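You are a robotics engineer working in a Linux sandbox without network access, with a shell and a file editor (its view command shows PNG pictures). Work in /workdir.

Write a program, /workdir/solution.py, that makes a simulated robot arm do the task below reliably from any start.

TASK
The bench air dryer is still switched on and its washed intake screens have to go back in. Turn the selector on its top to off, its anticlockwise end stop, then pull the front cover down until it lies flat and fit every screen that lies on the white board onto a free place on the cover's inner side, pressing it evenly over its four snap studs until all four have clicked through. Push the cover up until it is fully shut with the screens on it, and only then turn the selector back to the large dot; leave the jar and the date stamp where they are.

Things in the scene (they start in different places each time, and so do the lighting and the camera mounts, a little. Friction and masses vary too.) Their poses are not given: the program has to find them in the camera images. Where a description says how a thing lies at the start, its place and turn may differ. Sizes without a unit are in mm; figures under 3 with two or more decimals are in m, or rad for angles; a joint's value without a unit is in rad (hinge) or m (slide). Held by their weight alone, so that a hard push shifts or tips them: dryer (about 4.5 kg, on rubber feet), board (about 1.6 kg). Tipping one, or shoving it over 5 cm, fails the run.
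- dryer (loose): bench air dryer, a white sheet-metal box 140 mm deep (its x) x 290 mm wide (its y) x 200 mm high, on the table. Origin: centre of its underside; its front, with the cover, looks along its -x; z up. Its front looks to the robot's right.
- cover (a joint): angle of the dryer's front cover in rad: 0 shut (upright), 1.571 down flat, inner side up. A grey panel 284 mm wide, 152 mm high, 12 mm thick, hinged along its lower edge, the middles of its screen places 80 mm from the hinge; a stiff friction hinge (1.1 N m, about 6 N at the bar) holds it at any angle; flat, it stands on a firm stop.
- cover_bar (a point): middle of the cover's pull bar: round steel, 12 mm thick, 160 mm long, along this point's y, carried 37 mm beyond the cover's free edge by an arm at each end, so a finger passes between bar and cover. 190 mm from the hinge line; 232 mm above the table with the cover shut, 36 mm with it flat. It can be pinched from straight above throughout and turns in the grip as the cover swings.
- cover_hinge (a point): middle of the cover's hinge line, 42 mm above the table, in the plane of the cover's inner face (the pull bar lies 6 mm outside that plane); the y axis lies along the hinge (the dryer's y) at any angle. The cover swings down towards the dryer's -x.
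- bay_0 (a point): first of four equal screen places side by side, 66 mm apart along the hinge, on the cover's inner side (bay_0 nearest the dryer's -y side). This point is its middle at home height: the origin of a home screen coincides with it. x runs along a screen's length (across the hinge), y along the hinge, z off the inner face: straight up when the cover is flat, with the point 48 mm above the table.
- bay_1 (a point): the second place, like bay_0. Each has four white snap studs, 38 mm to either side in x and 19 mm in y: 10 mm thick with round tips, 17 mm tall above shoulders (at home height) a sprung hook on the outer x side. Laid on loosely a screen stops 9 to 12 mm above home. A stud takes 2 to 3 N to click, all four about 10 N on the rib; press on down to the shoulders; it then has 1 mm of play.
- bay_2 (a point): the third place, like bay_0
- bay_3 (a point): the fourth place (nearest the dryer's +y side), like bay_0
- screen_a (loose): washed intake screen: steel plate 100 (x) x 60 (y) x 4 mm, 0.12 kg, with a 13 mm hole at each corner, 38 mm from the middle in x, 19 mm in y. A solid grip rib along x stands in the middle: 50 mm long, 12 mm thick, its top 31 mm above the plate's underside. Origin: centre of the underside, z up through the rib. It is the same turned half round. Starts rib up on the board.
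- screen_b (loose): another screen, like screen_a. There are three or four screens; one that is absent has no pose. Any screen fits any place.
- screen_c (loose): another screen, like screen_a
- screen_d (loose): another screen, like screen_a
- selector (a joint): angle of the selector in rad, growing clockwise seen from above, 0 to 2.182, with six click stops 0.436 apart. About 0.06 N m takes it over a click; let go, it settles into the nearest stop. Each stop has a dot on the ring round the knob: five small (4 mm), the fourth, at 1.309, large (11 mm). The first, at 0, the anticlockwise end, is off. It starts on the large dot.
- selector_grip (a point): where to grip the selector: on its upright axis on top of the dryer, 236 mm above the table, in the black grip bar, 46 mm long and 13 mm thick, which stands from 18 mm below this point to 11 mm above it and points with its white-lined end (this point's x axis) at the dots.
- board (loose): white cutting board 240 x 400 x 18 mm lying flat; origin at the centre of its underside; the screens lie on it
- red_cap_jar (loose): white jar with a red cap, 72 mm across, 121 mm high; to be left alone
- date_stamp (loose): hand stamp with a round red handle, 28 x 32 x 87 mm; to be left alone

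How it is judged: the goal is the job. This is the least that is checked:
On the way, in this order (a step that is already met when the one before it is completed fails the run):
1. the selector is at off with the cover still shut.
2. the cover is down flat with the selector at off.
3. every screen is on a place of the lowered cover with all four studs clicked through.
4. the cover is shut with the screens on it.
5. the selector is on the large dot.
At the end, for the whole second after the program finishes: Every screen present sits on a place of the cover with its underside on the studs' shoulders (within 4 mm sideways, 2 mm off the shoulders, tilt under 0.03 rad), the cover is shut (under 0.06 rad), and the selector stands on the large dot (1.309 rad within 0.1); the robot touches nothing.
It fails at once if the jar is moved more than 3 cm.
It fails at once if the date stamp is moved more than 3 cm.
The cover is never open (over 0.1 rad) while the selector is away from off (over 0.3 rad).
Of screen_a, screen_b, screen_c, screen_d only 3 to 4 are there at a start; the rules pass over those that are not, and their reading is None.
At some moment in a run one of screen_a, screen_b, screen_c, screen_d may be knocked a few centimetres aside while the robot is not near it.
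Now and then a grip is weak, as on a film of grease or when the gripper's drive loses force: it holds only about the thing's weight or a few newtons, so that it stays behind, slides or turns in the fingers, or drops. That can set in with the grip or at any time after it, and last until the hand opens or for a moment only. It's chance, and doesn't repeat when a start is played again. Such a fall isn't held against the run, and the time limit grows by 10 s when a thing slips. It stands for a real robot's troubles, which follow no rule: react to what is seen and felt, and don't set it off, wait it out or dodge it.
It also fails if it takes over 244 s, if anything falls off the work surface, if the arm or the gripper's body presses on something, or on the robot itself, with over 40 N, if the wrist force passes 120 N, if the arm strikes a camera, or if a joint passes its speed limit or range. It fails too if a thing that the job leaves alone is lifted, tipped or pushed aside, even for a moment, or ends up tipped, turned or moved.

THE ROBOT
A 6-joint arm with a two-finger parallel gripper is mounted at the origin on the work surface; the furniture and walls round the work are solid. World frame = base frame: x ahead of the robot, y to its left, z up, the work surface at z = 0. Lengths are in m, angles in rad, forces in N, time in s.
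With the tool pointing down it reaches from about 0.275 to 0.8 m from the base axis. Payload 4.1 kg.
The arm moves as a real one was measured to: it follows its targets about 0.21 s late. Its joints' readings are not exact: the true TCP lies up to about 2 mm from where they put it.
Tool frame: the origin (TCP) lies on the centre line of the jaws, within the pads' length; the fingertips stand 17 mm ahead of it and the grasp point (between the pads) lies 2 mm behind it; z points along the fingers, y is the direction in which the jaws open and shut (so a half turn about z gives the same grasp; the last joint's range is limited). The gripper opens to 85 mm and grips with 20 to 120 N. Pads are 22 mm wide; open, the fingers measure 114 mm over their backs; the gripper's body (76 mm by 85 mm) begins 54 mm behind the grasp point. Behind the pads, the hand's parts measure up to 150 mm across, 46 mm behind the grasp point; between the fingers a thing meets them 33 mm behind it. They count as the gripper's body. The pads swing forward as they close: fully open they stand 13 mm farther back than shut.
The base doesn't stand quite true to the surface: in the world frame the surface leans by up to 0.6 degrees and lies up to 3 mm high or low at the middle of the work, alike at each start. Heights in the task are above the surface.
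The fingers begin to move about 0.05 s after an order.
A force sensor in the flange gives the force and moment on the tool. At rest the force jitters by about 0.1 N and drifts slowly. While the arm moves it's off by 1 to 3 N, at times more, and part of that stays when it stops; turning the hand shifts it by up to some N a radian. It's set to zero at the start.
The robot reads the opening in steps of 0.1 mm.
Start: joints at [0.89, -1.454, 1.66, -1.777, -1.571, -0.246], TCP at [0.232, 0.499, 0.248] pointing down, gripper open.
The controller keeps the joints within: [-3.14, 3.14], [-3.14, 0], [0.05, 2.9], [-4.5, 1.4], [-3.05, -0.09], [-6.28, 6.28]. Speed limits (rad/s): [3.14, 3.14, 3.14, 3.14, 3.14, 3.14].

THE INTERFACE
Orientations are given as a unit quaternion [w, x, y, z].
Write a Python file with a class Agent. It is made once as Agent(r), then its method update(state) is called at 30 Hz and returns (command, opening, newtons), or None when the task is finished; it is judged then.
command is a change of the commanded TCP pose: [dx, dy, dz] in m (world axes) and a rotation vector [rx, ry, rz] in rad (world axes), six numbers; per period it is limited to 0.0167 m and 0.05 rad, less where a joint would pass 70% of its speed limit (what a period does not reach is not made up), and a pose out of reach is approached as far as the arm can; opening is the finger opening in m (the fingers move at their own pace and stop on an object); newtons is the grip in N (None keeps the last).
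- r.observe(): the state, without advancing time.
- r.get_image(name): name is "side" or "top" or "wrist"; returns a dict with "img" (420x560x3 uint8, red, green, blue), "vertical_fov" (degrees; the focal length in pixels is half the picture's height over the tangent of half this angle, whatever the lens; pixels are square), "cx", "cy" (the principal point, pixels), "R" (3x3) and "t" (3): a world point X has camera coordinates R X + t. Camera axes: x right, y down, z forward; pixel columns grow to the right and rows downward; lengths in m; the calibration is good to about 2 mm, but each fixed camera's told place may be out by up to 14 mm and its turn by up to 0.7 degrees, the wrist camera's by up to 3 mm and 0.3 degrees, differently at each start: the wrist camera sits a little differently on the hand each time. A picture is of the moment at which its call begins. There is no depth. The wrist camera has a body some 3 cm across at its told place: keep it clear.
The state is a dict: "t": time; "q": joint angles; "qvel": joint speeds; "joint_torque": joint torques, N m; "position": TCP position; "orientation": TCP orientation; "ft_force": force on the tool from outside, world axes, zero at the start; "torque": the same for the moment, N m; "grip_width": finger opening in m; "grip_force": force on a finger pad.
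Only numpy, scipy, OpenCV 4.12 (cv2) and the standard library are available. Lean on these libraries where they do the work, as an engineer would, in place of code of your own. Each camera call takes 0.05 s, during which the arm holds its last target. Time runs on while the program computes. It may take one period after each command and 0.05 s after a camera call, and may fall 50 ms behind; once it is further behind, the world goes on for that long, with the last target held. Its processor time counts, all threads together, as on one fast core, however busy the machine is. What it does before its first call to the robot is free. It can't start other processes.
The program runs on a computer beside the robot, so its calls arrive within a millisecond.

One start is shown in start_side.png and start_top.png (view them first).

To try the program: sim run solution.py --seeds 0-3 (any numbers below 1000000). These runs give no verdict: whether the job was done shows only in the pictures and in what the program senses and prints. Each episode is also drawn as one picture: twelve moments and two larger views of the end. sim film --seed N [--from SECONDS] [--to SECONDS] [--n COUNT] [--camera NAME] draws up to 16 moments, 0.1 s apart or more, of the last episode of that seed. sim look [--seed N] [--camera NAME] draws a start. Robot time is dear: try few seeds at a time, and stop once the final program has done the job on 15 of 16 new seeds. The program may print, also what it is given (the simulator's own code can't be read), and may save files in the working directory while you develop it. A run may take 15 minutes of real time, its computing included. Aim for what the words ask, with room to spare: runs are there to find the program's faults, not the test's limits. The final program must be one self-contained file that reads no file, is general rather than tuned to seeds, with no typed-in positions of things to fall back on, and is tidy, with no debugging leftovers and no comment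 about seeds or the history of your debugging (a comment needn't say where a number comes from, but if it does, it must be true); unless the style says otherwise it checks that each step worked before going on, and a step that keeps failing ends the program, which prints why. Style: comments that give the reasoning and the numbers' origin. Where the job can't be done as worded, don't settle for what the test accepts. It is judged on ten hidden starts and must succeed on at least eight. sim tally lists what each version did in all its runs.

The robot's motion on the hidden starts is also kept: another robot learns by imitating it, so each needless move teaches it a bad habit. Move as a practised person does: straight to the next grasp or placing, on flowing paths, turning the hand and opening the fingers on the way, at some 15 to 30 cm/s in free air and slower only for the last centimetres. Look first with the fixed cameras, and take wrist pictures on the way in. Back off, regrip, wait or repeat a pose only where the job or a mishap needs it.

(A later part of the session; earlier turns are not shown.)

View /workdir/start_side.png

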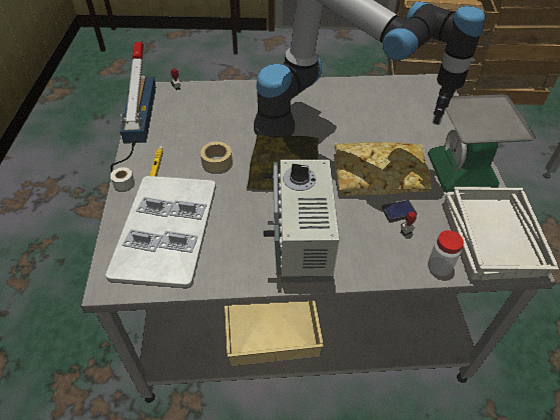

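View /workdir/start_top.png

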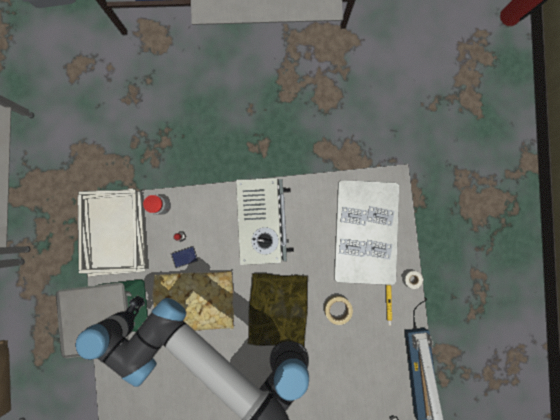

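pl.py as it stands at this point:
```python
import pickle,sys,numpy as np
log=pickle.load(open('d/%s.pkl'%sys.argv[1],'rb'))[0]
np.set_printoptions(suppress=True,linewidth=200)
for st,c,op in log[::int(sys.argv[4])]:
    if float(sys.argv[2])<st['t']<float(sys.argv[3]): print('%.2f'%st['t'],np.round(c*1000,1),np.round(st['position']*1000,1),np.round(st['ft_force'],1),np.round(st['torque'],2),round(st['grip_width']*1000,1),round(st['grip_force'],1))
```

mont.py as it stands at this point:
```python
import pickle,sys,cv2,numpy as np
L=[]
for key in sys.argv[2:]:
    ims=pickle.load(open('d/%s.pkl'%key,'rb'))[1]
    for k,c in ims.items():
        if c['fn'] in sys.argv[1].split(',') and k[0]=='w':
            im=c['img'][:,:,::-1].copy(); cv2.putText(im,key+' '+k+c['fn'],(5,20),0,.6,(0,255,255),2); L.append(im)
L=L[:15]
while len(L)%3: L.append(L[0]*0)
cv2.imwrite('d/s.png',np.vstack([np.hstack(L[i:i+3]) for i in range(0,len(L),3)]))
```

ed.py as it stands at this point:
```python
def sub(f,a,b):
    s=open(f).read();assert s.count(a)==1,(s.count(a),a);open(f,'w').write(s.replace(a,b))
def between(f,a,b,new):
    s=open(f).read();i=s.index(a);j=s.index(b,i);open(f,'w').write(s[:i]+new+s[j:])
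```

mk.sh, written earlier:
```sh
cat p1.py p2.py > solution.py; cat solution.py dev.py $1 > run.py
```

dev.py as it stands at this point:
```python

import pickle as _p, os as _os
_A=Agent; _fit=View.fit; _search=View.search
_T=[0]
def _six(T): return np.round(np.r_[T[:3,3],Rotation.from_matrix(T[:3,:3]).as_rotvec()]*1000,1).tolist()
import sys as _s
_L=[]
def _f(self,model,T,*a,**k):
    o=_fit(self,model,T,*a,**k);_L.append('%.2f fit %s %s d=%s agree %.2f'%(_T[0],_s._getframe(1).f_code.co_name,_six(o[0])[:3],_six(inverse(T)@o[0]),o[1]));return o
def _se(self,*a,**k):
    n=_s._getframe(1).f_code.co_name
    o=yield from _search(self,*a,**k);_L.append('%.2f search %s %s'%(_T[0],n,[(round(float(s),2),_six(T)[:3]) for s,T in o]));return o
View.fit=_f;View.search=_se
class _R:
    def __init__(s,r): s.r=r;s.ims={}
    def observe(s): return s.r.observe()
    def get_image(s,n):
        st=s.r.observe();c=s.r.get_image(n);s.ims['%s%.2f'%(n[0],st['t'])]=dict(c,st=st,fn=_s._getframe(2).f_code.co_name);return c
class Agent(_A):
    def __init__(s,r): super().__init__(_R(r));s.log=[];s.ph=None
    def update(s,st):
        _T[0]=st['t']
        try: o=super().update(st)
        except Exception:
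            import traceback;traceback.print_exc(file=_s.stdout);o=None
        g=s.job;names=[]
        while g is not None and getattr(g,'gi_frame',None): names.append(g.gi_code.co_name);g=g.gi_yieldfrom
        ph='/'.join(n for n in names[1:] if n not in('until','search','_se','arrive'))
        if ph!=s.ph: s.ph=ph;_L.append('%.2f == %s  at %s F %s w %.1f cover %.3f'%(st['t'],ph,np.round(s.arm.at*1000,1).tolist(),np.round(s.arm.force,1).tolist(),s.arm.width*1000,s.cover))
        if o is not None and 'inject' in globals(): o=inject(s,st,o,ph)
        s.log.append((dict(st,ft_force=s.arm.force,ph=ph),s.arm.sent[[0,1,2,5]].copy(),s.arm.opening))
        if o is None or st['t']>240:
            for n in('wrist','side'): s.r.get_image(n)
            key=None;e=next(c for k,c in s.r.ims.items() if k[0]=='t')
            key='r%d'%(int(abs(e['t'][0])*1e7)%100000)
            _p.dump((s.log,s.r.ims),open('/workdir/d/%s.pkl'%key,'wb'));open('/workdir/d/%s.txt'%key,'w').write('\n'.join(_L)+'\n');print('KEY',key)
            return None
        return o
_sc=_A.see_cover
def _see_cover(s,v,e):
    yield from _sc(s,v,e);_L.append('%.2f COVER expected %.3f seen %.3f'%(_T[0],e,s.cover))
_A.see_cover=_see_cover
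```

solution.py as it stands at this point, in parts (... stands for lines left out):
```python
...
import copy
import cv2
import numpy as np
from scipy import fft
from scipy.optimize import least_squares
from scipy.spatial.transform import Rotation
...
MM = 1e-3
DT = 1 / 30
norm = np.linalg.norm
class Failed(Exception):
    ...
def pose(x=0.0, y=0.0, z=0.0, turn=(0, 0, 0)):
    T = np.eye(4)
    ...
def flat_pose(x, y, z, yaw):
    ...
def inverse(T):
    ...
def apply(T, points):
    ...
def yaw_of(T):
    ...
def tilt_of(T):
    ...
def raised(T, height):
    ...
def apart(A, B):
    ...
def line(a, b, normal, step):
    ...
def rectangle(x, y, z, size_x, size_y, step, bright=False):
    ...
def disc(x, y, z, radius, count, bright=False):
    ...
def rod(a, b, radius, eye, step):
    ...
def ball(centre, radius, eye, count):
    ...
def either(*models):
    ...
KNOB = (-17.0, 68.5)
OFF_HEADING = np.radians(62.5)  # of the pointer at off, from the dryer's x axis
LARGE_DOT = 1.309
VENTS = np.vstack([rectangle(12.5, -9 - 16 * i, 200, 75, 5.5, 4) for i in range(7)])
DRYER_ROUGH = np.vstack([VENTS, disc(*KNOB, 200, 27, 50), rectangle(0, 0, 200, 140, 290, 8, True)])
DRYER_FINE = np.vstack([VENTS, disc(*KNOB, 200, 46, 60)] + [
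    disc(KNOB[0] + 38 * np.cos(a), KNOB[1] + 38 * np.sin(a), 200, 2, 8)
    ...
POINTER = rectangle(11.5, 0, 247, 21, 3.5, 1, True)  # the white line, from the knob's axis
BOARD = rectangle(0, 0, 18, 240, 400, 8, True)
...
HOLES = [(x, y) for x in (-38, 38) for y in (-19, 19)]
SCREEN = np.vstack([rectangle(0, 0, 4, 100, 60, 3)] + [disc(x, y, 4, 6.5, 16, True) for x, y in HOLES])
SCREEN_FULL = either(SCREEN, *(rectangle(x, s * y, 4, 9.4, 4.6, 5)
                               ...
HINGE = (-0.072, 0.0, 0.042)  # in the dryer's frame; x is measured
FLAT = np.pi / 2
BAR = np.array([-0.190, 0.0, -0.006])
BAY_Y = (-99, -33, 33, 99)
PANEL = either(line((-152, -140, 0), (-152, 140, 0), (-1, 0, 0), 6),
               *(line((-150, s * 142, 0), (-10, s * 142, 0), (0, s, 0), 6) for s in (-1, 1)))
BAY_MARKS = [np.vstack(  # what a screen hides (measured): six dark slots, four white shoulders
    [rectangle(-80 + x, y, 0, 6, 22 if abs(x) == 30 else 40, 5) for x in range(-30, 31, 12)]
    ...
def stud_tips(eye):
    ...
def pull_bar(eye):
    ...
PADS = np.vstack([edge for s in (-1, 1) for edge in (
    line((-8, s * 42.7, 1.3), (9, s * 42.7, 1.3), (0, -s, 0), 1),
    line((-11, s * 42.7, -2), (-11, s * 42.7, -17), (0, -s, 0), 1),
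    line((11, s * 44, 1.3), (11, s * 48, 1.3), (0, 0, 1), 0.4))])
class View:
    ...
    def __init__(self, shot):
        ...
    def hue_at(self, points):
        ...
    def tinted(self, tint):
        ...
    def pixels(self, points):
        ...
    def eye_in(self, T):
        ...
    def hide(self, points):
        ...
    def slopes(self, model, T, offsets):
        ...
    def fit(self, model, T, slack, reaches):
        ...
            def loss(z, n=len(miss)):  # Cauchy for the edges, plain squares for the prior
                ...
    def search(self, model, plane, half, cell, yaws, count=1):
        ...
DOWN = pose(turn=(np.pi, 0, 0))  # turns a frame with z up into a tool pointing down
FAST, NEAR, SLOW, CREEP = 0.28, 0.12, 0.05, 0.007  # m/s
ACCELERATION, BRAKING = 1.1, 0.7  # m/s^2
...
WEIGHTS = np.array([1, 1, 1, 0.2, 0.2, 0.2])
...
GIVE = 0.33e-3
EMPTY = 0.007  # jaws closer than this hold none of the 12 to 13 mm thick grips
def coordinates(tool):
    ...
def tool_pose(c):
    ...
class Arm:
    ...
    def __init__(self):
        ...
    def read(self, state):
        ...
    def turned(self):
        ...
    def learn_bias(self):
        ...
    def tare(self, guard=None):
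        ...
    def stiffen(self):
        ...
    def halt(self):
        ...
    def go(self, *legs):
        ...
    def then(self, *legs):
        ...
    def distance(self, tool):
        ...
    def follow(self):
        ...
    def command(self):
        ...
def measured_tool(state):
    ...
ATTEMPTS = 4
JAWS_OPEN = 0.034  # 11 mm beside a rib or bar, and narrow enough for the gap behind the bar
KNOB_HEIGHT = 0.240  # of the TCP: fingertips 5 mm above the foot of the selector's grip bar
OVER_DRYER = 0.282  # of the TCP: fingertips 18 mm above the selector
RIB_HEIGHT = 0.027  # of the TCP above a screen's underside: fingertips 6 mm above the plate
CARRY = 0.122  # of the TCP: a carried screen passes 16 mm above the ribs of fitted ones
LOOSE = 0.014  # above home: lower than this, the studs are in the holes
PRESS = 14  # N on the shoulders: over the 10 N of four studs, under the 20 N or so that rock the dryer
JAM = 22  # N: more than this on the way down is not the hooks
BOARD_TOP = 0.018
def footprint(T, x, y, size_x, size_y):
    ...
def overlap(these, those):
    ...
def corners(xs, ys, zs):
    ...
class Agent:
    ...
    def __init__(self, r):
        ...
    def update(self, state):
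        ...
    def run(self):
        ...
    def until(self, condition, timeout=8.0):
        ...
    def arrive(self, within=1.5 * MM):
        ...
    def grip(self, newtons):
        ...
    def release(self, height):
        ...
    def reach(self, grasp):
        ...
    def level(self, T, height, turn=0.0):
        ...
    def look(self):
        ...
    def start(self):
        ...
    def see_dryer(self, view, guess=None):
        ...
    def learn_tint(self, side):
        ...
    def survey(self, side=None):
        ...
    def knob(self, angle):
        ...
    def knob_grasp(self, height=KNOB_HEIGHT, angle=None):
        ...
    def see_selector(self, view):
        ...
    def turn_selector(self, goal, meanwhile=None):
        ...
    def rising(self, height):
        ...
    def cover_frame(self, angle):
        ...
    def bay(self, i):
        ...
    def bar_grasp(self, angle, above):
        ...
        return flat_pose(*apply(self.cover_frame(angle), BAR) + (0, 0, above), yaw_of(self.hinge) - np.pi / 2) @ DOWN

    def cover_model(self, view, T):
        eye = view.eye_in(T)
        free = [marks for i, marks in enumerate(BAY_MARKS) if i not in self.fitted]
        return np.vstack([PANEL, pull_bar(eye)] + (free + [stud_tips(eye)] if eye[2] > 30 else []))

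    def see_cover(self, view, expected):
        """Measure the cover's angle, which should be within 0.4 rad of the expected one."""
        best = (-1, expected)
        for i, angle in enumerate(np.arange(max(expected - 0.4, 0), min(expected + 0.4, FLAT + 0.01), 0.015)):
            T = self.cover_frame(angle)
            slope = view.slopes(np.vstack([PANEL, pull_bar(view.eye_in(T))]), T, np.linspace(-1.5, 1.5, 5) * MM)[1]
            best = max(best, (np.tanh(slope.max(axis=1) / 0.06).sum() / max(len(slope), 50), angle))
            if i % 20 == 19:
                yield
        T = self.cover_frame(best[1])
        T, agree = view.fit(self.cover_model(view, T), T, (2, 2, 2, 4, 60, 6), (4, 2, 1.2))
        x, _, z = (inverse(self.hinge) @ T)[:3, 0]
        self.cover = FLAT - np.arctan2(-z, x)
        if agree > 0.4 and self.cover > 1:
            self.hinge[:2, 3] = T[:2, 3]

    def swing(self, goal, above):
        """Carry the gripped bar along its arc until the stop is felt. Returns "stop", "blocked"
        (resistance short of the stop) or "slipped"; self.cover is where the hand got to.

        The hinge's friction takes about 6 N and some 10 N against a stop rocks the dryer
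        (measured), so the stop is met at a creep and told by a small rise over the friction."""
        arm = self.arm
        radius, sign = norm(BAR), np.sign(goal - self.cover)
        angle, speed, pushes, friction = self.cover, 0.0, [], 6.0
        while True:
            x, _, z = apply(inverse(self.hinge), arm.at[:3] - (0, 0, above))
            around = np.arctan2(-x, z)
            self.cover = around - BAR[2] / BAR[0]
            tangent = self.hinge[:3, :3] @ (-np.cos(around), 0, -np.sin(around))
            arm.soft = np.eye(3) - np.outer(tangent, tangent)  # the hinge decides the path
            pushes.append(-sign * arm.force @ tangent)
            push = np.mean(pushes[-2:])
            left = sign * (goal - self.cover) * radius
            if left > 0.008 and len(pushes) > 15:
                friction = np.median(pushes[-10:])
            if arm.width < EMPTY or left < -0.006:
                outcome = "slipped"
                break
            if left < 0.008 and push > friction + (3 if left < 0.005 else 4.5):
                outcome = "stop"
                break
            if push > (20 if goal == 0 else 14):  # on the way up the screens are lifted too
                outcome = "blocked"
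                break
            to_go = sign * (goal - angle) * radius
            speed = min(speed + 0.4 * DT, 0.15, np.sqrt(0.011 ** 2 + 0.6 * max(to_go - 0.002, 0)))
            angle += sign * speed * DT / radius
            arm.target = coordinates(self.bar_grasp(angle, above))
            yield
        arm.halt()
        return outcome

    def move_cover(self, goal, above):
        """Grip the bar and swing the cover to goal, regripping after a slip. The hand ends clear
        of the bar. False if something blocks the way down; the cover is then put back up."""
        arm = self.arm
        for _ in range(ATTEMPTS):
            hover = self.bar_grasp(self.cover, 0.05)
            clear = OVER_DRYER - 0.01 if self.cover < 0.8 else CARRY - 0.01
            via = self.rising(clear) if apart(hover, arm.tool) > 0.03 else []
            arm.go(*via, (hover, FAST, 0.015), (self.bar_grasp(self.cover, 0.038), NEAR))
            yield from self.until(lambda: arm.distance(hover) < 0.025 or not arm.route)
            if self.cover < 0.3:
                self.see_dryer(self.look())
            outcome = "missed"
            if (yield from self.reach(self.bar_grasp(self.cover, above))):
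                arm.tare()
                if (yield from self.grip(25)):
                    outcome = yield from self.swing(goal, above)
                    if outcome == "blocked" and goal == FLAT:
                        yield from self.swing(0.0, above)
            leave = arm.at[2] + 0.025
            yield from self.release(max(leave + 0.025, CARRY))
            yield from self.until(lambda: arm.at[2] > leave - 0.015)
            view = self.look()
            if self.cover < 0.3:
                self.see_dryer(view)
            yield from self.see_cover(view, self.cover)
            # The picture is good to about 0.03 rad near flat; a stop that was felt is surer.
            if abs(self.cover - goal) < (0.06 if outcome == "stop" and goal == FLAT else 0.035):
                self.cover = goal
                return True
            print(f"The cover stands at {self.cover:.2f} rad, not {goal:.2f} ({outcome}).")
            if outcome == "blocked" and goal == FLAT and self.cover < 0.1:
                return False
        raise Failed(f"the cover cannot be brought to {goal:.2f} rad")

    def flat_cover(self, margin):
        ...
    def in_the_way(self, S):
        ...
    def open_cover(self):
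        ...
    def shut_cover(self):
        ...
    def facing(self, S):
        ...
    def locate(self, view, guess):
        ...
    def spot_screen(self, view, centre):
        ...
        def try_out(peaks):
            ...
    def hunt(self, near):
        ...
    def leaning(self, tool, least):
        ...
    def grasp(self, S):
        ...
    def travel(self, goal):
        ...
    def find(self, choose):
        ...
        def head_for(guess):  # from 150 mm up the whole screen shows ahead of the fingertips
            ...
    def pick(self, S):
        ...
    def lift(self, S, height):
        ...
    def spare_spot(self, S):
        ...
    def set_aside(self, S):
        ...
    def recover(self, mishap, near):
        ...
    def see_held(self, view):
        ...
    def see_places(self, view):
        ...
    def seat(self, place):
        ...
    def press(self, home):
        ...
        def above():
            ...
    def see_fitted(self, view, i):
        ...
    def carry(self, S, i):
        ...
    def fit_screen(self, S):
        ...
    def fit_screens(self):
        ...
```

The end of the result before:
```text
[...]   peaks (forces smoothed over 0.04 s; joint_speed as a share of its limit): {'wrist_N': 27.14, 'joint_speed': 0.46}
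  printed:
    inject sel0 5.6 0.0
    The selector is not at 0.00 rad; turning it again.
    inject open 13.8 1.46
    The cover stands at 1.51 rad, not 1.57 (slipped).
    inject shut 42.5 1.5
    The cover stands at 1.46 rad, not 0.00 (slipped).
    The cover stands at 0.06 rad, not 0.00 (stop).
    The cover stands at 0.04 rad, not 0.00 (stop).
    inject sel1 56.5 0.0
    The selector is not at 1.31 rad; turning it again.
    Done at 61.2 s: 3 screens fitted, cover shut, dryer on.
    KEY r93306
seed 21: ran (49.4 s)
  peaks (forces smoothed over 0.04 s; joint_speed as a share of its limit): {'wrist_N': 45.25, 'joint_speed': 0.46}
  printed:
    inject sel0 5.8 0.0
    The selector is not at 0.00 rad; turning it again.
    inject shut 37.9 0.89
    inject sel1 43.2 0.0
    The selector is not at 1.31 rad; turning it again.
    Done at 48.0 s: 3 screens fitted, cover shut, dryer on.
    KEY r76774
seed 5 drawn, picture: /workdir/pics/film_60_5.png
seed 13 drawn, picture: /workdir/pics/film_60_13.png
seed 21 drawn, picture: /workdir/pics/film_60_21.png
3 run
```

```bash
cd /workdir; python3 - <<'E'
import pickle,numpy as np
for k in('r21900','r76774','r93306'):
    log=pickle.load(open(f'd/{k}.pkl','rb'))[0];P={}
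    for st,_,_ in log:
        f=np.linalg.norm(st['ft_force'])
        if f>P.get(st['ph'],(18,))[0]:P[st['ph']]=(round(f),round(st['t'],1))
    print(k,P)
E
python3 pl.py r21900 13.8 15.3 1;  awk '$1>41 && $1<56' d/r93306.txt | cut -c1-180; python3 pl.py r93306 46.6 48.4 3; python3 mont.py move_cover r93306
```

View /workdir/d/s.png

```text
r21900 {'open_cover/move_cover/swing': (129, 14.2), 'shut_cover/move_cover/grip': (24, 56.4), 'shut_cover/move_cover/swing': (27, 61.6), 'turn_selector': (33, 67.2)}
r76774 {'fit_screens/fit_screen/release': (18, 21.2), 'shut_cover/move_cover/grip': (19, 36.5), 'shut_cover/move_cover/swing': (48, 38.4), 'turn_selector': (36, 44.5)}
r93306 {'shut_cover/move_cover/swing': (28, 47.1), 'turn_selector': (33, 57.7)}
13.82 [ 553.8 -175.3   64.    75.9] [ 553.7 -168.7   96.8] [-4.   2.6  4.1] [ 1.13  0.79 -0.1 ] 10.7 25.3
13.85 [ 553.8 -175.6   60.4   75.9] [ 553.8 -170.    92. ] [-4.2  2.6  4.7] [ 1.11  0.8  -0.09] 10.7 25.2
13.88 [ 553.8 -175.7   57.2   75.9] [ 553.8 -171.    87.3] [-4.   2.8  4.5] [ 1.12  0.78 -0.09] 10.7 25.1
13.92 [ 553.8 -175.8   54.2   75.9] [ 553.8 -171.9   82.6] [-3.6  3.2  4.2] [ 1.16  0.75 -0.08] 10.7 25.0
13.95 [ 553.8 -175.9   51.7   75.9] [ 553.9 -172.6   78.2] [-3.1  3.2  3.8] [ 1.18  0.71 -0.08] 10.7 24.9
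13.98 [ 553.8 -175.9   49.5   75.9] [ 553.9 -173.3   73.9] [-2.8  2.6  3.4] [ 1.14  0.66 -0.08] 10.7 24.8
14.02 [ 553.8 -175.8   47.7   75.9] [ 553.8 -173.7   69.8] [-2.7  4.6  4.1] [ 1.51  0.58 -0.1 ] 10.7 24.9
14.05 [ 553.7 -175.8   46.2   75.9] [ 553.8 -174.1   66.1] [-2.6  4.2  3. ] [ 1.55  0.53 -0.09] 10.7 24.8
14.08 [ 553.5 -175.1   62.2   75.9] [ 554.4 -174.6   63.8] [-23.9  22.   89. ] [ 6.19  5.63 -0.01] 10.7 72.3
14.12 [ 553.2 -174.7   66.6   75.9] [ 556.1 -175.3   63.3] [-24.1  23.2 111.1] [6.44 5.43 0.06] 10.7 81.1
14.15 [ 552.9 -174.4   67.9   75.9] [ 557.4 -176.    63.1] [-24.9  23.5 124.6] [6.69 5.44 0.13] 10.7 86.7
14.18 [ 552.7 -174.1   69.6   75.9] [ 557.9 -176.3   63.4] [-19.2  20.8 103.7] [5.85 4.01 0.12] 10.7 78.1
14.22 [ 552.7 -173.8   71.8   75.9] [ 557.7 -176.1   64. ] [-0.5 11.4 65.4] [ 3.24 -0.79  0.03] 10.7 60.7
14.25 [ 552.8 -173.5   74.5   75.9] [ 557.5 -176.    64.6] [14.9  1.6 31.9] [ 0.64 -4.25 -0.01] 10.7 44.6
14.28 [ 552.9 -173.1   77.6   75.9] [ 556.6 -175.8   65.1] [10.6 -4.3 13. ] [-0.92 -3.02 -0.02] 10.7 36.0
14.32 [ 552.9 -172.6   81.1   75.9] [ 555.3 -175.6   65.5] [ 6.3 -7.3 -2.4] [-1.67 -1.84 -0.05] 10.7 27.4
14.35 [ 552.9 -171.9   85.    75.9] [ 554.  -175.2   66.2] [  2.9  -7.1 -10.1] [-1.69 -1.03 -0.1 ] 10.7 24.3
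14.38 [ 552.8 -171.    89.4   75.9] [ 553.3 -174.8   67.6] [ 3.6 -7.4 -9.7] [-1.77 -1.14 -0.13] 10.7 24.3
14.42 [ 552.8 -170.    94.2   75.9] [ 553.  -174.5   69.7] [ 4.7 -8.1 -9.1] [-1.98 -1.29 -0.14] 10.7 24.3
14.45 [ 552.7 -168.8   99.    75.9] [ 553.  -174.2   72.3] [ 4.  -8.1 -9.4] [-2.13 -1.33 -0.14] 10.7 24.3
14.48 [ 552.7 -167.5  103.8   75.9] [ 552.9 -173.8   75.3] [ 4.2 -8.8 -9.9] [-2.33 -1.31 -0.15] 10.7 24.3
14.52 [ 552.6 -166.   108.6   75.9] [ 552.9 -173.4   78.6] [ 3.3 -8.4 -9.5] [-2.51 -1.24 -0.14] 10.7 24.3
14.55 [ 552.5 -164.5  113.3   75.9] [ 552.8 -172.8   82.3] [ 3.2 -9.6 -9.3] [-2.64 -1.17 -0.09] 10.7 24.3
14.58 [ 552.4 -162.8  118.    75.9] [ 552.8 -172.1   86.2] [  3.7 -10.2  -8.9] [-2.75 -1.09 -0.11] 10.7 24.4
14.62 [ 552.3 -161.   122.7   75.9] [ 552.8 -171.3   90.3] [  3.6 -10.5  -8.7] [-2.92 -1.09 -0.11] 10.7 24.3
14.65 [ 552.1 -159.1  127.3   75.9] [ 552.8 -170.4   94.7] [  3.5 -11.3  -8.2] [-3.17 -1.03 -0.11] 10.7 24.4
14.68 [ 552.  -157.   131.8   75.9] [ 552.7 -169.3   99.1] [  2.8 -12.4  -7.1] [-3.37 -0.99 -0.09] 10.7 24.4
14.72 [ 551.9 -154.9  136.3   75.9] [ 552.7 -168.1  103.6] [  3.2 -11.7  -7.5] [-3.36 -0.93 -0.08] 10.7 24.3
14.75 [ 551.7 -152.6  140.8   75.9] [ 552.6 -166.7  108.2] [  2.6 -12.8  -7.2] [-3.64 -0.92 -0.1 ] 10.7 24.4
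14.78 [ 551.5 -150.2  145.1   75.9] [ 552.6 -165.3  112.8] [  2.9 -14.1  -7.3] [-3.72 -0.9  -0.1 ] 10.7 24.4
14.82 [ 551.4 -147.8  149.4   75.9] [ 552.5 -163.7  117.4] [  1.9 -14.9  -6. ] [-3.83 -0.82 -0.1 ] 10.7 24.4
14.85 [ 551.2 -145.2  153.7   75.9] [ 552.4 -162.   122. ] [  2.3 -15.3  -5.4] [-4.03 -0.85 -0.11] 10.7 24.4
14.88 [ 551.  -142.5  157.9   75.9] [ 552.3 -160.2  126.5] [  2.1 -15.5  -5.2] [-4.15 -0.87 -0.11] 10.7 24.4
14.92 [ 550.8 -139.7  162.    75.9] [ 552.3 -158.2  131.1] [  3.  -15.6  -5. ] [-4.27 -0.88 -0.1 ] 10.7 24.4
14.95 [ 550.6 -136.7  166.    75.9] [ 552.1 -156.2  135.6] [  2.3 -14.5  -4.8] [-3.92 -0.74 -0.1 ] 10.7 24.4
14.98 [ 550.4 -133.7  170.    75.9] [ 552.  -153.8  140. ] [  2.9 -13.4  -4.7] [-3.86 -0.76 -0.1 ] 10.7 24.4
15.02 [ 550.1 -130.6  173.8   75.9] [ 551.8 -151.4  144.3] [  2.3 -12.7  -3.8] [-3.81 -0.75 -0.11] 10.7 24.4
15.05 [ 549.9 -127.3  177.6   75.9] [ 551.6 -149.   148.6] [  1.6 -12.9  -3.6] [-3.82 -0.73 -0.1 ] 10.7 24.4
15.08 [ 549.7 -124.   181.3   75.9] [ 551.5 -146.4  152.8] [  2.3 -13.1  -3.9] [-3.98 -0.78 -0.12] 10.7 24.5
15.12 [ 549.4 -120.5  184.9   75.9] [ 551.3 -143.8  157.1] [  1.5 -14.7  -3.2] [-4.12 -0.76 -0.1 ] 10.7 24.4
15.15 [ 549.1 -117.   188.4   75.9] [ 551.1 -141.   161.2] [  2.4 -14.5  -2.3] [-4.14 -0.82 -0.12] 10.7 24.4
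15.18 [ 548.9 -113.4  191.8   75.9] [ 551.  -138.1  165.3] [  1.2 -14.4  -1.6] [-4.13 -0.8  -0.11] 10.7 24.4
15.22 [ 548.6 -109.7  195.2   75.9] [ 550.8 -135.1  169.3] [  0.7 -15.4  -1.1] [-4.16 -0.79 -0.1 ] 10.7 24.4
15.25 [ 548.3 -105.9  198.4   75.9] [ 550.6 -132.1  173.2] [  0.8 -15.4  -0.1] [-4.2  -0.81 -0.13] 10.7 24.5
15.28 [ 548.  -102.1  201.5   75.9] [ 550.4 -128.9  177. ] [  1.5 -16.1  -0.8] [-4.33 -0.84 -0.12] 10.7 24.4
41.73 == shut_cover/move_cover/grip  at [548.7, -113.0, 40.3, 0.1, 0.2, 170.6] F [0.2, -0.0, 0.1] w 33.9 cover 1.571
42.07 == shut_cover/move_cover/swing  at [548.7, -112.2, 38.3, 1.6, 0.3, 171.5] F [-2.3, 8.1, 5.3] w 10.9 cover 1.570
43.03 == shut_cover/move_cover/release  at [546.2, -94.2, 124.2, -0.0, -0.1, 170.8] F [0.2, 0.1, 0.6] w 5.2 cover 1.102
43.23 == shut_cover/move_cover  at [545.7, -90.2, 132.7, -0.6, -1.2, 171.1] F [0.4, 0.5, 0.6] w 21.0 cover 1.102
43.53 == shut_cover/move_cover/_see_cover/see_cover  at [546.0, -93.9, 137.2, 0.4, 1.0, 170.7] F [0.7, -0.5, -0.3] w 33.9 cover 1.102
43.65 fit see_cover [517.3, 75.2, 41.7] d=[0.7, -1.0, 1.5, -0.4, 17.0, 3.5] agree 0.67
43.65 COVER expected 1.102 seen 1.465
43.65 == shut_cover/move_cover  at [546.5, -94.2, 152.1, -0.1, -0.3, 170.8] F [0.3, 0.3, 1.1] w 33.9 cover 1.465
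44.25 == shut_cover/move_cover/reach  at [548.9, -106.9, 124.6, 0.1, 0.1, 170.8] F [0.4, 0.2, 0.5] w 33.9 cover 1.465
45.02 == shut_cover/move_cover/grip  at [549.5, -111.6, 60.3, 0.1, 0.2, 170.8] F [0.2, -0.4, 0.2] w 33.9 cover 1.465
45.35 == shut_cover/move_cover/swing  at [549.5, -111.4, 58.5, 0.4, 0.1, 171.0] F [-0.4, 1.8, 1.6] w 10.9 cover 1.464
48.52 == shut_cover/move_cover/release  at [520.8, 71.3, 241.9, -2.4, -1.7, 170.1] F [3.0, -11.7, 3.2] w 10.7 cover -0.009
48.65 == shut_cover/move_cover  at [520.5, 72.5, 241.8, -0.8, -0.8, 170.3] F [0.1, -0.2, 0.2] w 21.6 cover -0.009
48.95 fit see_dryer [508.1, 145.7, -1.0] d=[-0.1, 0.2, 0.2, -0.0, 0.1, -0.8] agree 0.98
48.95 == shut_cover/move_cover/_see_cover/see_cover  at [520.8, 71.5, 254.3, -2.2, -0.6, 170.1] F [0.1, 1.0, -0.3] w 33.9 cover -0.009
49.03 fit see_cover [519.4, 74.5, 41.0] d=[-0.1, 1.2, -0.1, 0.1, 1.1, -1.9] agree 0.45
49.03 COVER expected -0.009 seen 0.059
49.03 fit see_dryer [508.0, 145.6, -1.1] d=[-0.1, 0.0, -0.0, 0.3, 0.3, 0.6] agree 0.98
49.03 == shut_cover/move_cover/reach  at [521.0, 71.4, 265.5, -2.3, -1.5, 170.1] F [0.2, 0.3, 1.5] w 33.9 cover 0.059
50.15 == shut_cover/move_cover/grip  at [523.8, 58.6, 236.5, 1.2, -1.0, 176.0] F [-0.5, 0.4, 0.0] w 34.1 cover 0.059
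50.48 == shut_cover/move_cover/swing  at [523.8, 58.4, 235.0, 0.8, -1.5, 176.0] F [-2.0, -0.9, 2.9] w 10.9 cover 0.056
50.78 == shut_cover/move_cover/release  at [523.4, 61.2, 235.3, -1.6, -2.0, 175.0] F [2.6, -12.3, 0.5] w 10.9 cover 0.041
50.92 == shut_cover/move_cover  at [522.7, 63.6, 235.1, -0.5, -0.9, 175.4] F [0.7, -5.9, -6.2] w 21.6 cover 0.041
51.22 fit see_dryer [507.9, 145.7, -1.0] d=[0.0, 0.2, 0.1, 0.1, 0.2, -1.0] agree 0.99
51.22 == shut_cover/move_cover/_see_cover/see_cover  at [523.3, 61.4, 247.7, -1.4, -1.0, 175.0] F [-0.6, -5.5, -7.5] w 33.9 cover 0.041
51.30 fit see_cover [520.3, 75.2, 41.1] d=[-0.0, 0.1, 0.4, -0.2, -6.1, -0.2] agree 0.55
51.30 COVER expected 0.041 seen 0.036
51.30 fit see_dryer [507.9, 145.8, -1.0] d=[0.1, 0.0, -0.0, 0.1, 0.1, 0.2] agree 0.98
51.30 == shut_cover/move_cover/reach  at [523.5, 61.3, 259.0, -1.6, -1.9, 175.0] F [0.5, -0.5, 1.2] w 33.9 cover 0.036
52.32 == shut_cover/move_cover/grip  at [522.7, 62.2, 237.0, -0.0, 0.1, 174.8] F [0.2, 0.1, -0.3] w 33.9 cover 0.036
52.65 == shut_cover/move_cover/swing  at [522.7, 62.3, 235.0, 0.1, -0.4, 174.9] F [-1.2, 0.5, 4.0] w 10.9 cover 0.036
53.52 == shut_cover/move_cover/release  at [521.1, 71.4, 235.6, -2.3, -1.0, 174.1] F [3.3, -11.9, 0.8] w 10.9 cover -0.013
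53.65 == shut_cover/move_cover  at [520.9, 72.6, 235.5, -0.8, -0.5, 174.2] F [0.3, 0.1, -0.4] w 21.6 cover -0.013
53.95 fit see_dryer [508.0, 145.8, -1.1] d=[-0.1, -0.1, -0.1, 0.2, 0.2, -0.2] agree 0.99
53.95 == shut_cover/move_cover/_see_cover/see_cover  at [521.1, 71.6, 248.0, -2.0, -0.0, 174.1] F [1.1, -0.5, -1.8] w 33.9 cover -0.013
54.03 fit see_cover [521.1, 74.4, 41.3] d=[-0.4, -0.4, -0.7, -0.6, 11.6, 0.6] agree 0.52
54.03 COVER expected -0.013 seen -0.012
54.03 == turn_selector  at [521.4, 71.5, 259.2, -2.2, -0.8, 174.1] F [1.4, -0.8, 1.1] w 33.9 cover 0.000
54.80 fit see_dryer [508.3, 145.9, -1.1] d=[0.0, -0.3, 0.0, 1.2, 0.2, 1.5] agree 0.95
54.80 == turn_selector/reach  at [456.9, 109.6, 283.2, -0.4, -0.6, -222.5] F [-0.2, 0.1, -0.6] w 33.9 cover 0.000
55.55 == turn_selector/grip  at [444.1, 117.2, 241.1, -0.0, 0.2, -303.7] F [0.5, 0.5, -0.1] w 33.9 cover 0.000
55.88 == turn_selector  at [444.2, 117.3, 239.3, 0.2, -0.7, -303.7] F [-1.4, 1.4, 4.8] w 12.5 cover 0.000
46.65 [536.1 -28.9 204.4 170.8] [541.4 -57.1 181.8] [  4.2 -16.5   2.3] [-4.84 -1.07 -0.03] 10.9 24.9
46.75 [534.  -16.5 212.5 170.8] [539.7 -46.5 192.2] [  4.3 -18.6   7. ] [-5.05 -1.   -0.03] 10.9 25.0
46.85 [531.8  -3.6 219.6 170.8] [537.9 -35.1 201.7] [  4.2 -18.8  10.1] [-5.25 -0.95 -0.04] 10.9 25.1
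46.95 [529.5   9.8 225.7 170.8] [536.  -23.1 210.4] [  3.1 -19.2  13.1] [-5.33 -0.9  -0.04] 10.9 25.2
47.05 [527.1  23.5 230.8 170.8] [534.  -10.4 218.1] [  2.5 -19.5  16. ] [-5.27 -0.84 -0.05] 10.9 25.3
47.15 [524.7  37.3 234.8 170.8] [531.8   2.8 224.8] [  3.  -18.9  19.9] [-5.09 -0.84 -0.04] 10.9 25.3
47.25 [522.8  48.5 237.4 170.8] [529.6  16.5 230.5] [  2.8 -16.6  22.3] [-4.77 -0.91 -0.06] 10.9 25.2
47.35 [521.4  56.9 238.9 170.8] [527.3  30.  234.6] [  5.2 -11.7  18.4] [-3.54 -1.53 -0.04] 10.7 25.7
47.45 [520.7  62.2 239.7 170.8] [525.3  41.8 237.4] [ 7.7 -8.3 16.1] [-2.82 -1.96 -0.01] 10.7 25.6
47.55 [520.5  64.2 240.2 170.8] [523.7  51.1 239.3] [ 8.8 -7.6 10.6] [-2.36 -2.48  0.  ] 10.7 24.8
47.65 [520.6  65.3 240.5 170.8] [522.6  57.5 240.3] [10.7 -6.4  7.3] [-2.04 -2.75  0.01] 10.7 24.5
47.75 [520.7  66.5 240.7 170.8] [522.   61.2 240.9] [10.3 -7.   5.5] [-1.93 -2.71  0.01] 10.7 24.3
47.85 [520.7  67.6 240.9 170.8] [521.7  63.4 241.2] [ 8.8 -6.8  3.9] [-1.93 -2.43  0.02] 10.7 24.3
47.95 [520.7  68.7 241.1 170.8] [521.6  65.  241.4] [ 7.4 -6.8  3.5] [-1.94 -2.    0.02] 10.7 24.3
48.05 [520.6  69.8 241.2 170.8] [521.5  66.2 241.5] [ 6.2 -7.2  4.1] [-1.94 -1.55  0.  ] 10.7 24.4
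48.15 [520.6  70.9 241.3 170.8] [521.3  67.4 241.6] [ 5.4 -7.1  3.2] [-2.03 -1.35  0.  ] 10.7 24.3
48.25 [520.5  72.  241.4 170.8] [521.2  68.6 241.7] [ 4.4 -6.9  3.7] [-2.02 -1.01 -0.02] 10.7 24.4
48.35 [520.3  73.1 241.5 170.8] [521.   69.7 241.7] [ 3.5 -6.9  3.4] [-2.08 -0.87 -0.  ] 10.7 24.3
```

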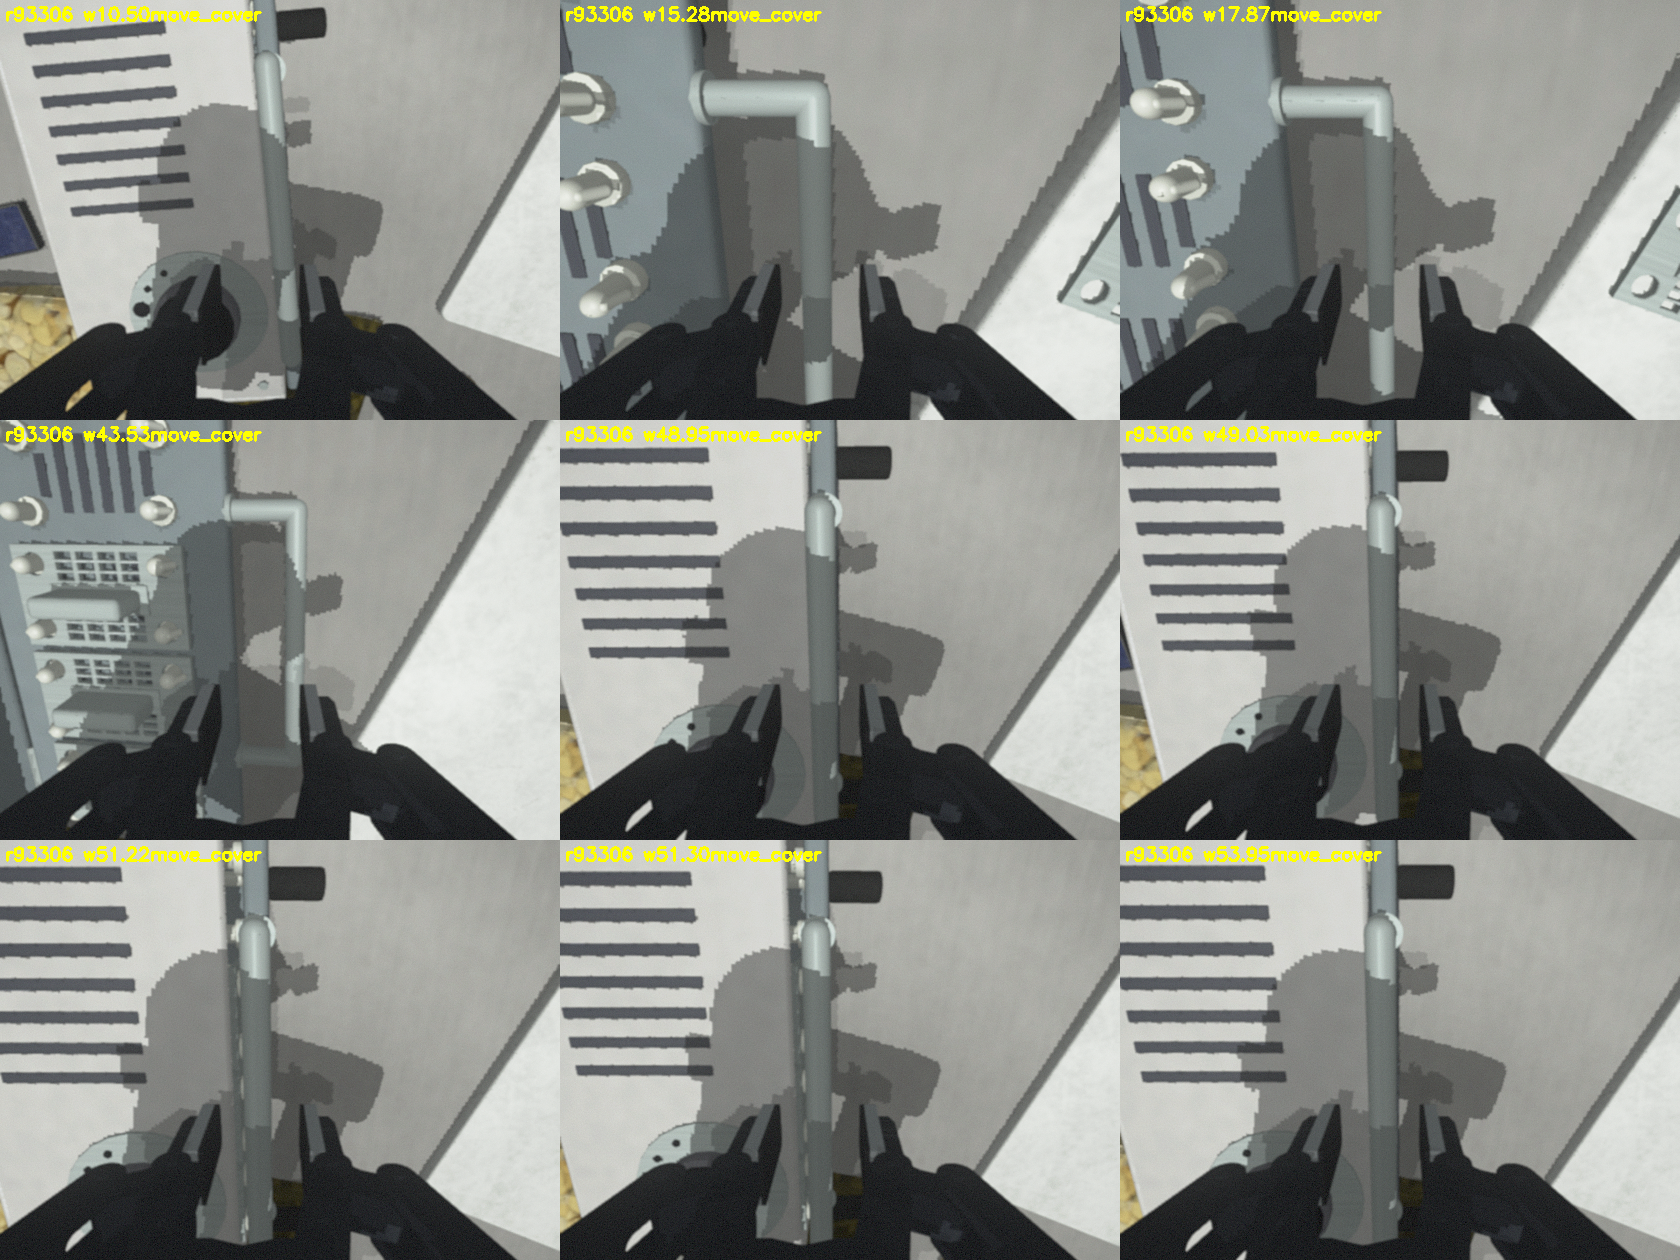

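```bash
cd /workdir; python3 - <<'E'
from ed import *
sub('p2.py','''            speed = min(speed + 0.4 * DT, 0.15, np.sqrt(0.011 ** 2 + 0.6 * max(to_go - 0.002, 0)))
            angle += sign * speed * DT / radius
            arm.target = coordinates(self.bar_grasp(angle, above))
''','''            speed = min(speed + 0.4 * DT, 0.16, np.sqrt(0.011 ** 2 + 0.6 * max(to_go - 0.002, 0)))
            if goal == FLAT:  # gently for the last 35 mm, where a stray screen's rib would be met
                speed = min(speed, np.sqrt(0.04 ** 2 + 0.8 * max(to_go - 0.035, 0)))
            angle += sign * speed * DT / radius
            # Lifted, the turning bar rolls towards the fingertips, some 5 mm in all (measured).
            rolled = 0.005 * np.clip(start - angle, 0, 1)
            arm.target = coordinates(self.bar_grasp(angle, above + rolled))
''')
sub('p2.py','''        angle, speed, pushes, friction = self.cover, 0.0, [], 6.0
''','''        start = angle = self.cover
        speed, pushes, friction = 0.0, [], 6.0
''')
sub('p2.py','''    def see_cover(self, view, expected):
        """Measure the cover's angle, which should be within 0.4 rad of the expected one."""
        best = (-1, expected)
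        for i, angle in enumerate(np.arange(max(expected - 0.4, 0), min(expected + 0.4, FLAT + 0.01), 0.015)):''','''    def see_cover(self, view, doubt):
        """Measure the cover's angle, which is within doubt (rad) of self.cover."""
        best = (-1, self.cover)
        for i, angle in enumerate(np.arange(max(self.cover - doubt, 0), min(self.cover + doubt, FLAT + 0.01), 0.015)):''')
sub('p2.py','''            leave = arm.at[2] + 0.025
            yield from self.release(max(leave + 0.025, CARRY))
            yield from self.until(lambda: arm.at[2] > leave - 0.015)
''','''            # Near upright, a bar between the jaws is just where the hand is; lower down it may have slid.
            doubt = 0.02 if outcome != "missed" and arm.width > EMPTY and self.cover < 0.6 else 0.45
            height = arm.at[2]
            yield from self.release(max(height + 0.05, CARRY))
            yield from self.until(lambda: arm.at[2] > height + 0.012)
''')
sub('p2.py','self.see_cover(view, self.cover)','self.see_cover(view, doubt)')
sub('dev.py',"    yield from _sc(s,v,e);","    e0=s.cover;yield from _sc(s,v,e);e=e0;")
E
cat > rep.py <<'E'
import pickle,numpy as np,sys,re
for k in sys.argv[1:]:
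    log=pickle.load(open(f'd/{k}.pkl','rb'))[0];P={};txt=open(f'd/{k}.txt').read()
    for st,_,_ in log:
        f=np.linalg.norm(st['ft_force']);n=st['ph'].split('/')[0][:4]+'/'+st['ph'].split('/')[-1]
        if f>P.get(n,(20,))[0]:P[n]=(round(f),round(st['t'],1))
    weak=[(round(st['t'],1),st['ph'].split('/')[-1],round(st['grip_force'],1)) for st,_,op in log if op==0 and .009<st['grip_width']<.0128 and st['grip_force']<12 and not st['ph'].endswith('grip')]
    print(k,P,'WEAK',weak[:1],weak[-1:],len(weak))
    print('   cover',re.findall(r'expected (\S+) seen (\S+)',txt),'sel',re.findall(r'see_selector \[\((\S+),',txt),'loc',re.findall(r'search locate \[\((\S+),',txt),'aside',txt.count('aside/pick/grip'))
    F=[(eval(d),float(a)) for d,a in re.findall(r'fit see_fitted \[.*?\] d=(\[.*?\]) agree (\S+)',txt)]
    print('   fitted',[(d[0],d[1],d[2],a,b) for (d,a),(_,b) in zip(F[::2],F[1::2])],'held',re.findall(r'fit see_held .* agree (\S+)',txt)[:8])
E
cat > go.sh <<'E'
sh mk.sh $2; sim run run.py --seeds $1 > d/out.txt; grep -v "drawn\|printed" d/out.txt | sed 's/peaks (.*limit)://'; python3 rep.py $(grep KEY d/out.txt | awk '{print $2}')
E
sh go.sh 30-35
```

```text
seed 30: ran (47.04 s, 0.12 s of it while the program computed)
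   {'wrist_N': 17.07, 'joint_speed': 0.46}
    Done at 45.6 s: 3 screens fitted, cover shut, dryer on.
    KEY r75946
seed 31: ran (45.28 s, 0.1 s of it while the program computed)
   {'wrist_N': 16.94, 'joint_speed': 0.46}
    Done at 43.8 s: 3 screens fitted, cover shut, dryer on.
    KEY r34756
seed 32: ran (52.65 s)
   {'wrist_N': 16.1, 'joint_speed': 0.46}
    A screen has slipped out of the fingers. Looking where it lies.
    A screen is not where it was; looking round.
    Done at 51.2 s: 3 screens fitted, cover shut, dryer on.
    KEY r58820
seed 33: ran (44.48 s)
   {'wrist_N': 16.37, 'joint_speed': 0.46}
    Done at 43.1 s: 3 screens fitted, cover shut, dryer on.
    KEY r26028
seed 34: ran (52.89 s, 0.09 s of it while the program computed)
   {'wrist_N': 17.02, 'joint_speed': 0.46}
    Done at 51.5 s: 4 screens fitted, cover shut, dryer on.
    KEY r80067
seed 35: ran (49.55 s)
   {'wrist_N': 17.05, 'joint_speed': 0.46}
    A screen has slipped out of the fingers. Looking where it lies.
    Done at 48.1 s: 3 screens fitted, cover shut, dryer on.
    KEY r8718
6 run
r75946 {} WEAK [] [] 0
   cover [('1.553', '1.556'), ('-0.008', '-0.008')] sel ['0.81', '0.95'] loc ['0.85', '0.83', '0.78'] aside 0
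   fitted [(0.1, 0.6, 2.0, 0.81, 0.63), (0.1, 0.5, 2.1, 0.76, 0.57), (0.1, 0.6, 1.8, 0.78, 0.56)] held ['0.90', '0.89', '0.86']
r34756 {} WEAK [(24.7, 'press', 10.5)] [(24.7, 'press', 10.5)] 1
   cover [('1.546', '1.566'), ('-0.015', '-0.010')] sel ['0.8', '0.78'] loc ['0.58', '0.55', '0.54'] aside 0
   fitted [(0.2, 0.4, 1.1, 0.78, 0.62), (-0.3, 0.5, 0.5, 0.8, 0.48), (0.1, 0.5, 0.4, 0.79, 0.53)] held ['0.82', '0.83', '0.81']
r58820 {} WEAK [(15.4, 'carry', 11.8)] [(15.6, 'carry', 0.0)] 6
   cover [('1.543', '1.549'), ('-0.010', '-0.011')] sel ['0.86', '0.82'] loc ['0.52', '0.49', '0.34'] aside 0
   fitted [(0.7, 0.5, 2.2, 0.78, 0.59), (0.4, 0.7, 2.5, 0.77, 0.59), (0.5, -2.0, 1.3, 0.69, 0.27)] held ['0.82', '0.80', '0.73']
r26028 {} WEAK [] [] 0
   cover [('1.553', '1.575'), ('-0.014', '-0.010')] sel ['0.8', '0.95'] loc ['0.8', '0.85', '0.84'] aside 0
   fitted [(0.1, 0.5, 1.0, 0.74, 0.57), (0.2, 0.6, 0.7, 0.74, 0.51), (0.1, 0.5, 0.5, 0.76, 0.51)] held ['0.81', '0.79', '0.82']
r80067 {} WEAK [] [] 0
   cover [('1.551', '1.558'), ('-0.012', '-0.011')] sel ['0.8', '0.8'] loc ['0.66', '0.7', '0.63', '0.61'] aside 0
   fitted [(-1.0, -0.8, 1.0, 0.82, 0.49), (-0.1, 0.4, -0.4, 0.79, 0.48), (-0.2, 0.4, 0.3, 0.8, 0.51), (-0.1, 0.5, 0.0, 0.84, 0.51)] held ['0.79', '0.83', '0.81', '0.85']
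r8718 {} WEAK [(23.0, 'carry', 8.9)] [(28.0, 'carry', 10.0)] 9
   cover [('1.553', '1.560'), ('-0.006', '-0.011')] sel ['0.84', '0.85'] loc ['0.83', '0.9', '0.86'] aside 0
   fitted [(0.2, 0.5, 0.7, 0.72, 0.57), (0.1, 0.3, 0.4, 0.7, 0.48), (0.1, 0.5, 0.4, 0.74, 0.55)] held ['0.73', '0.68', '0.70']
```

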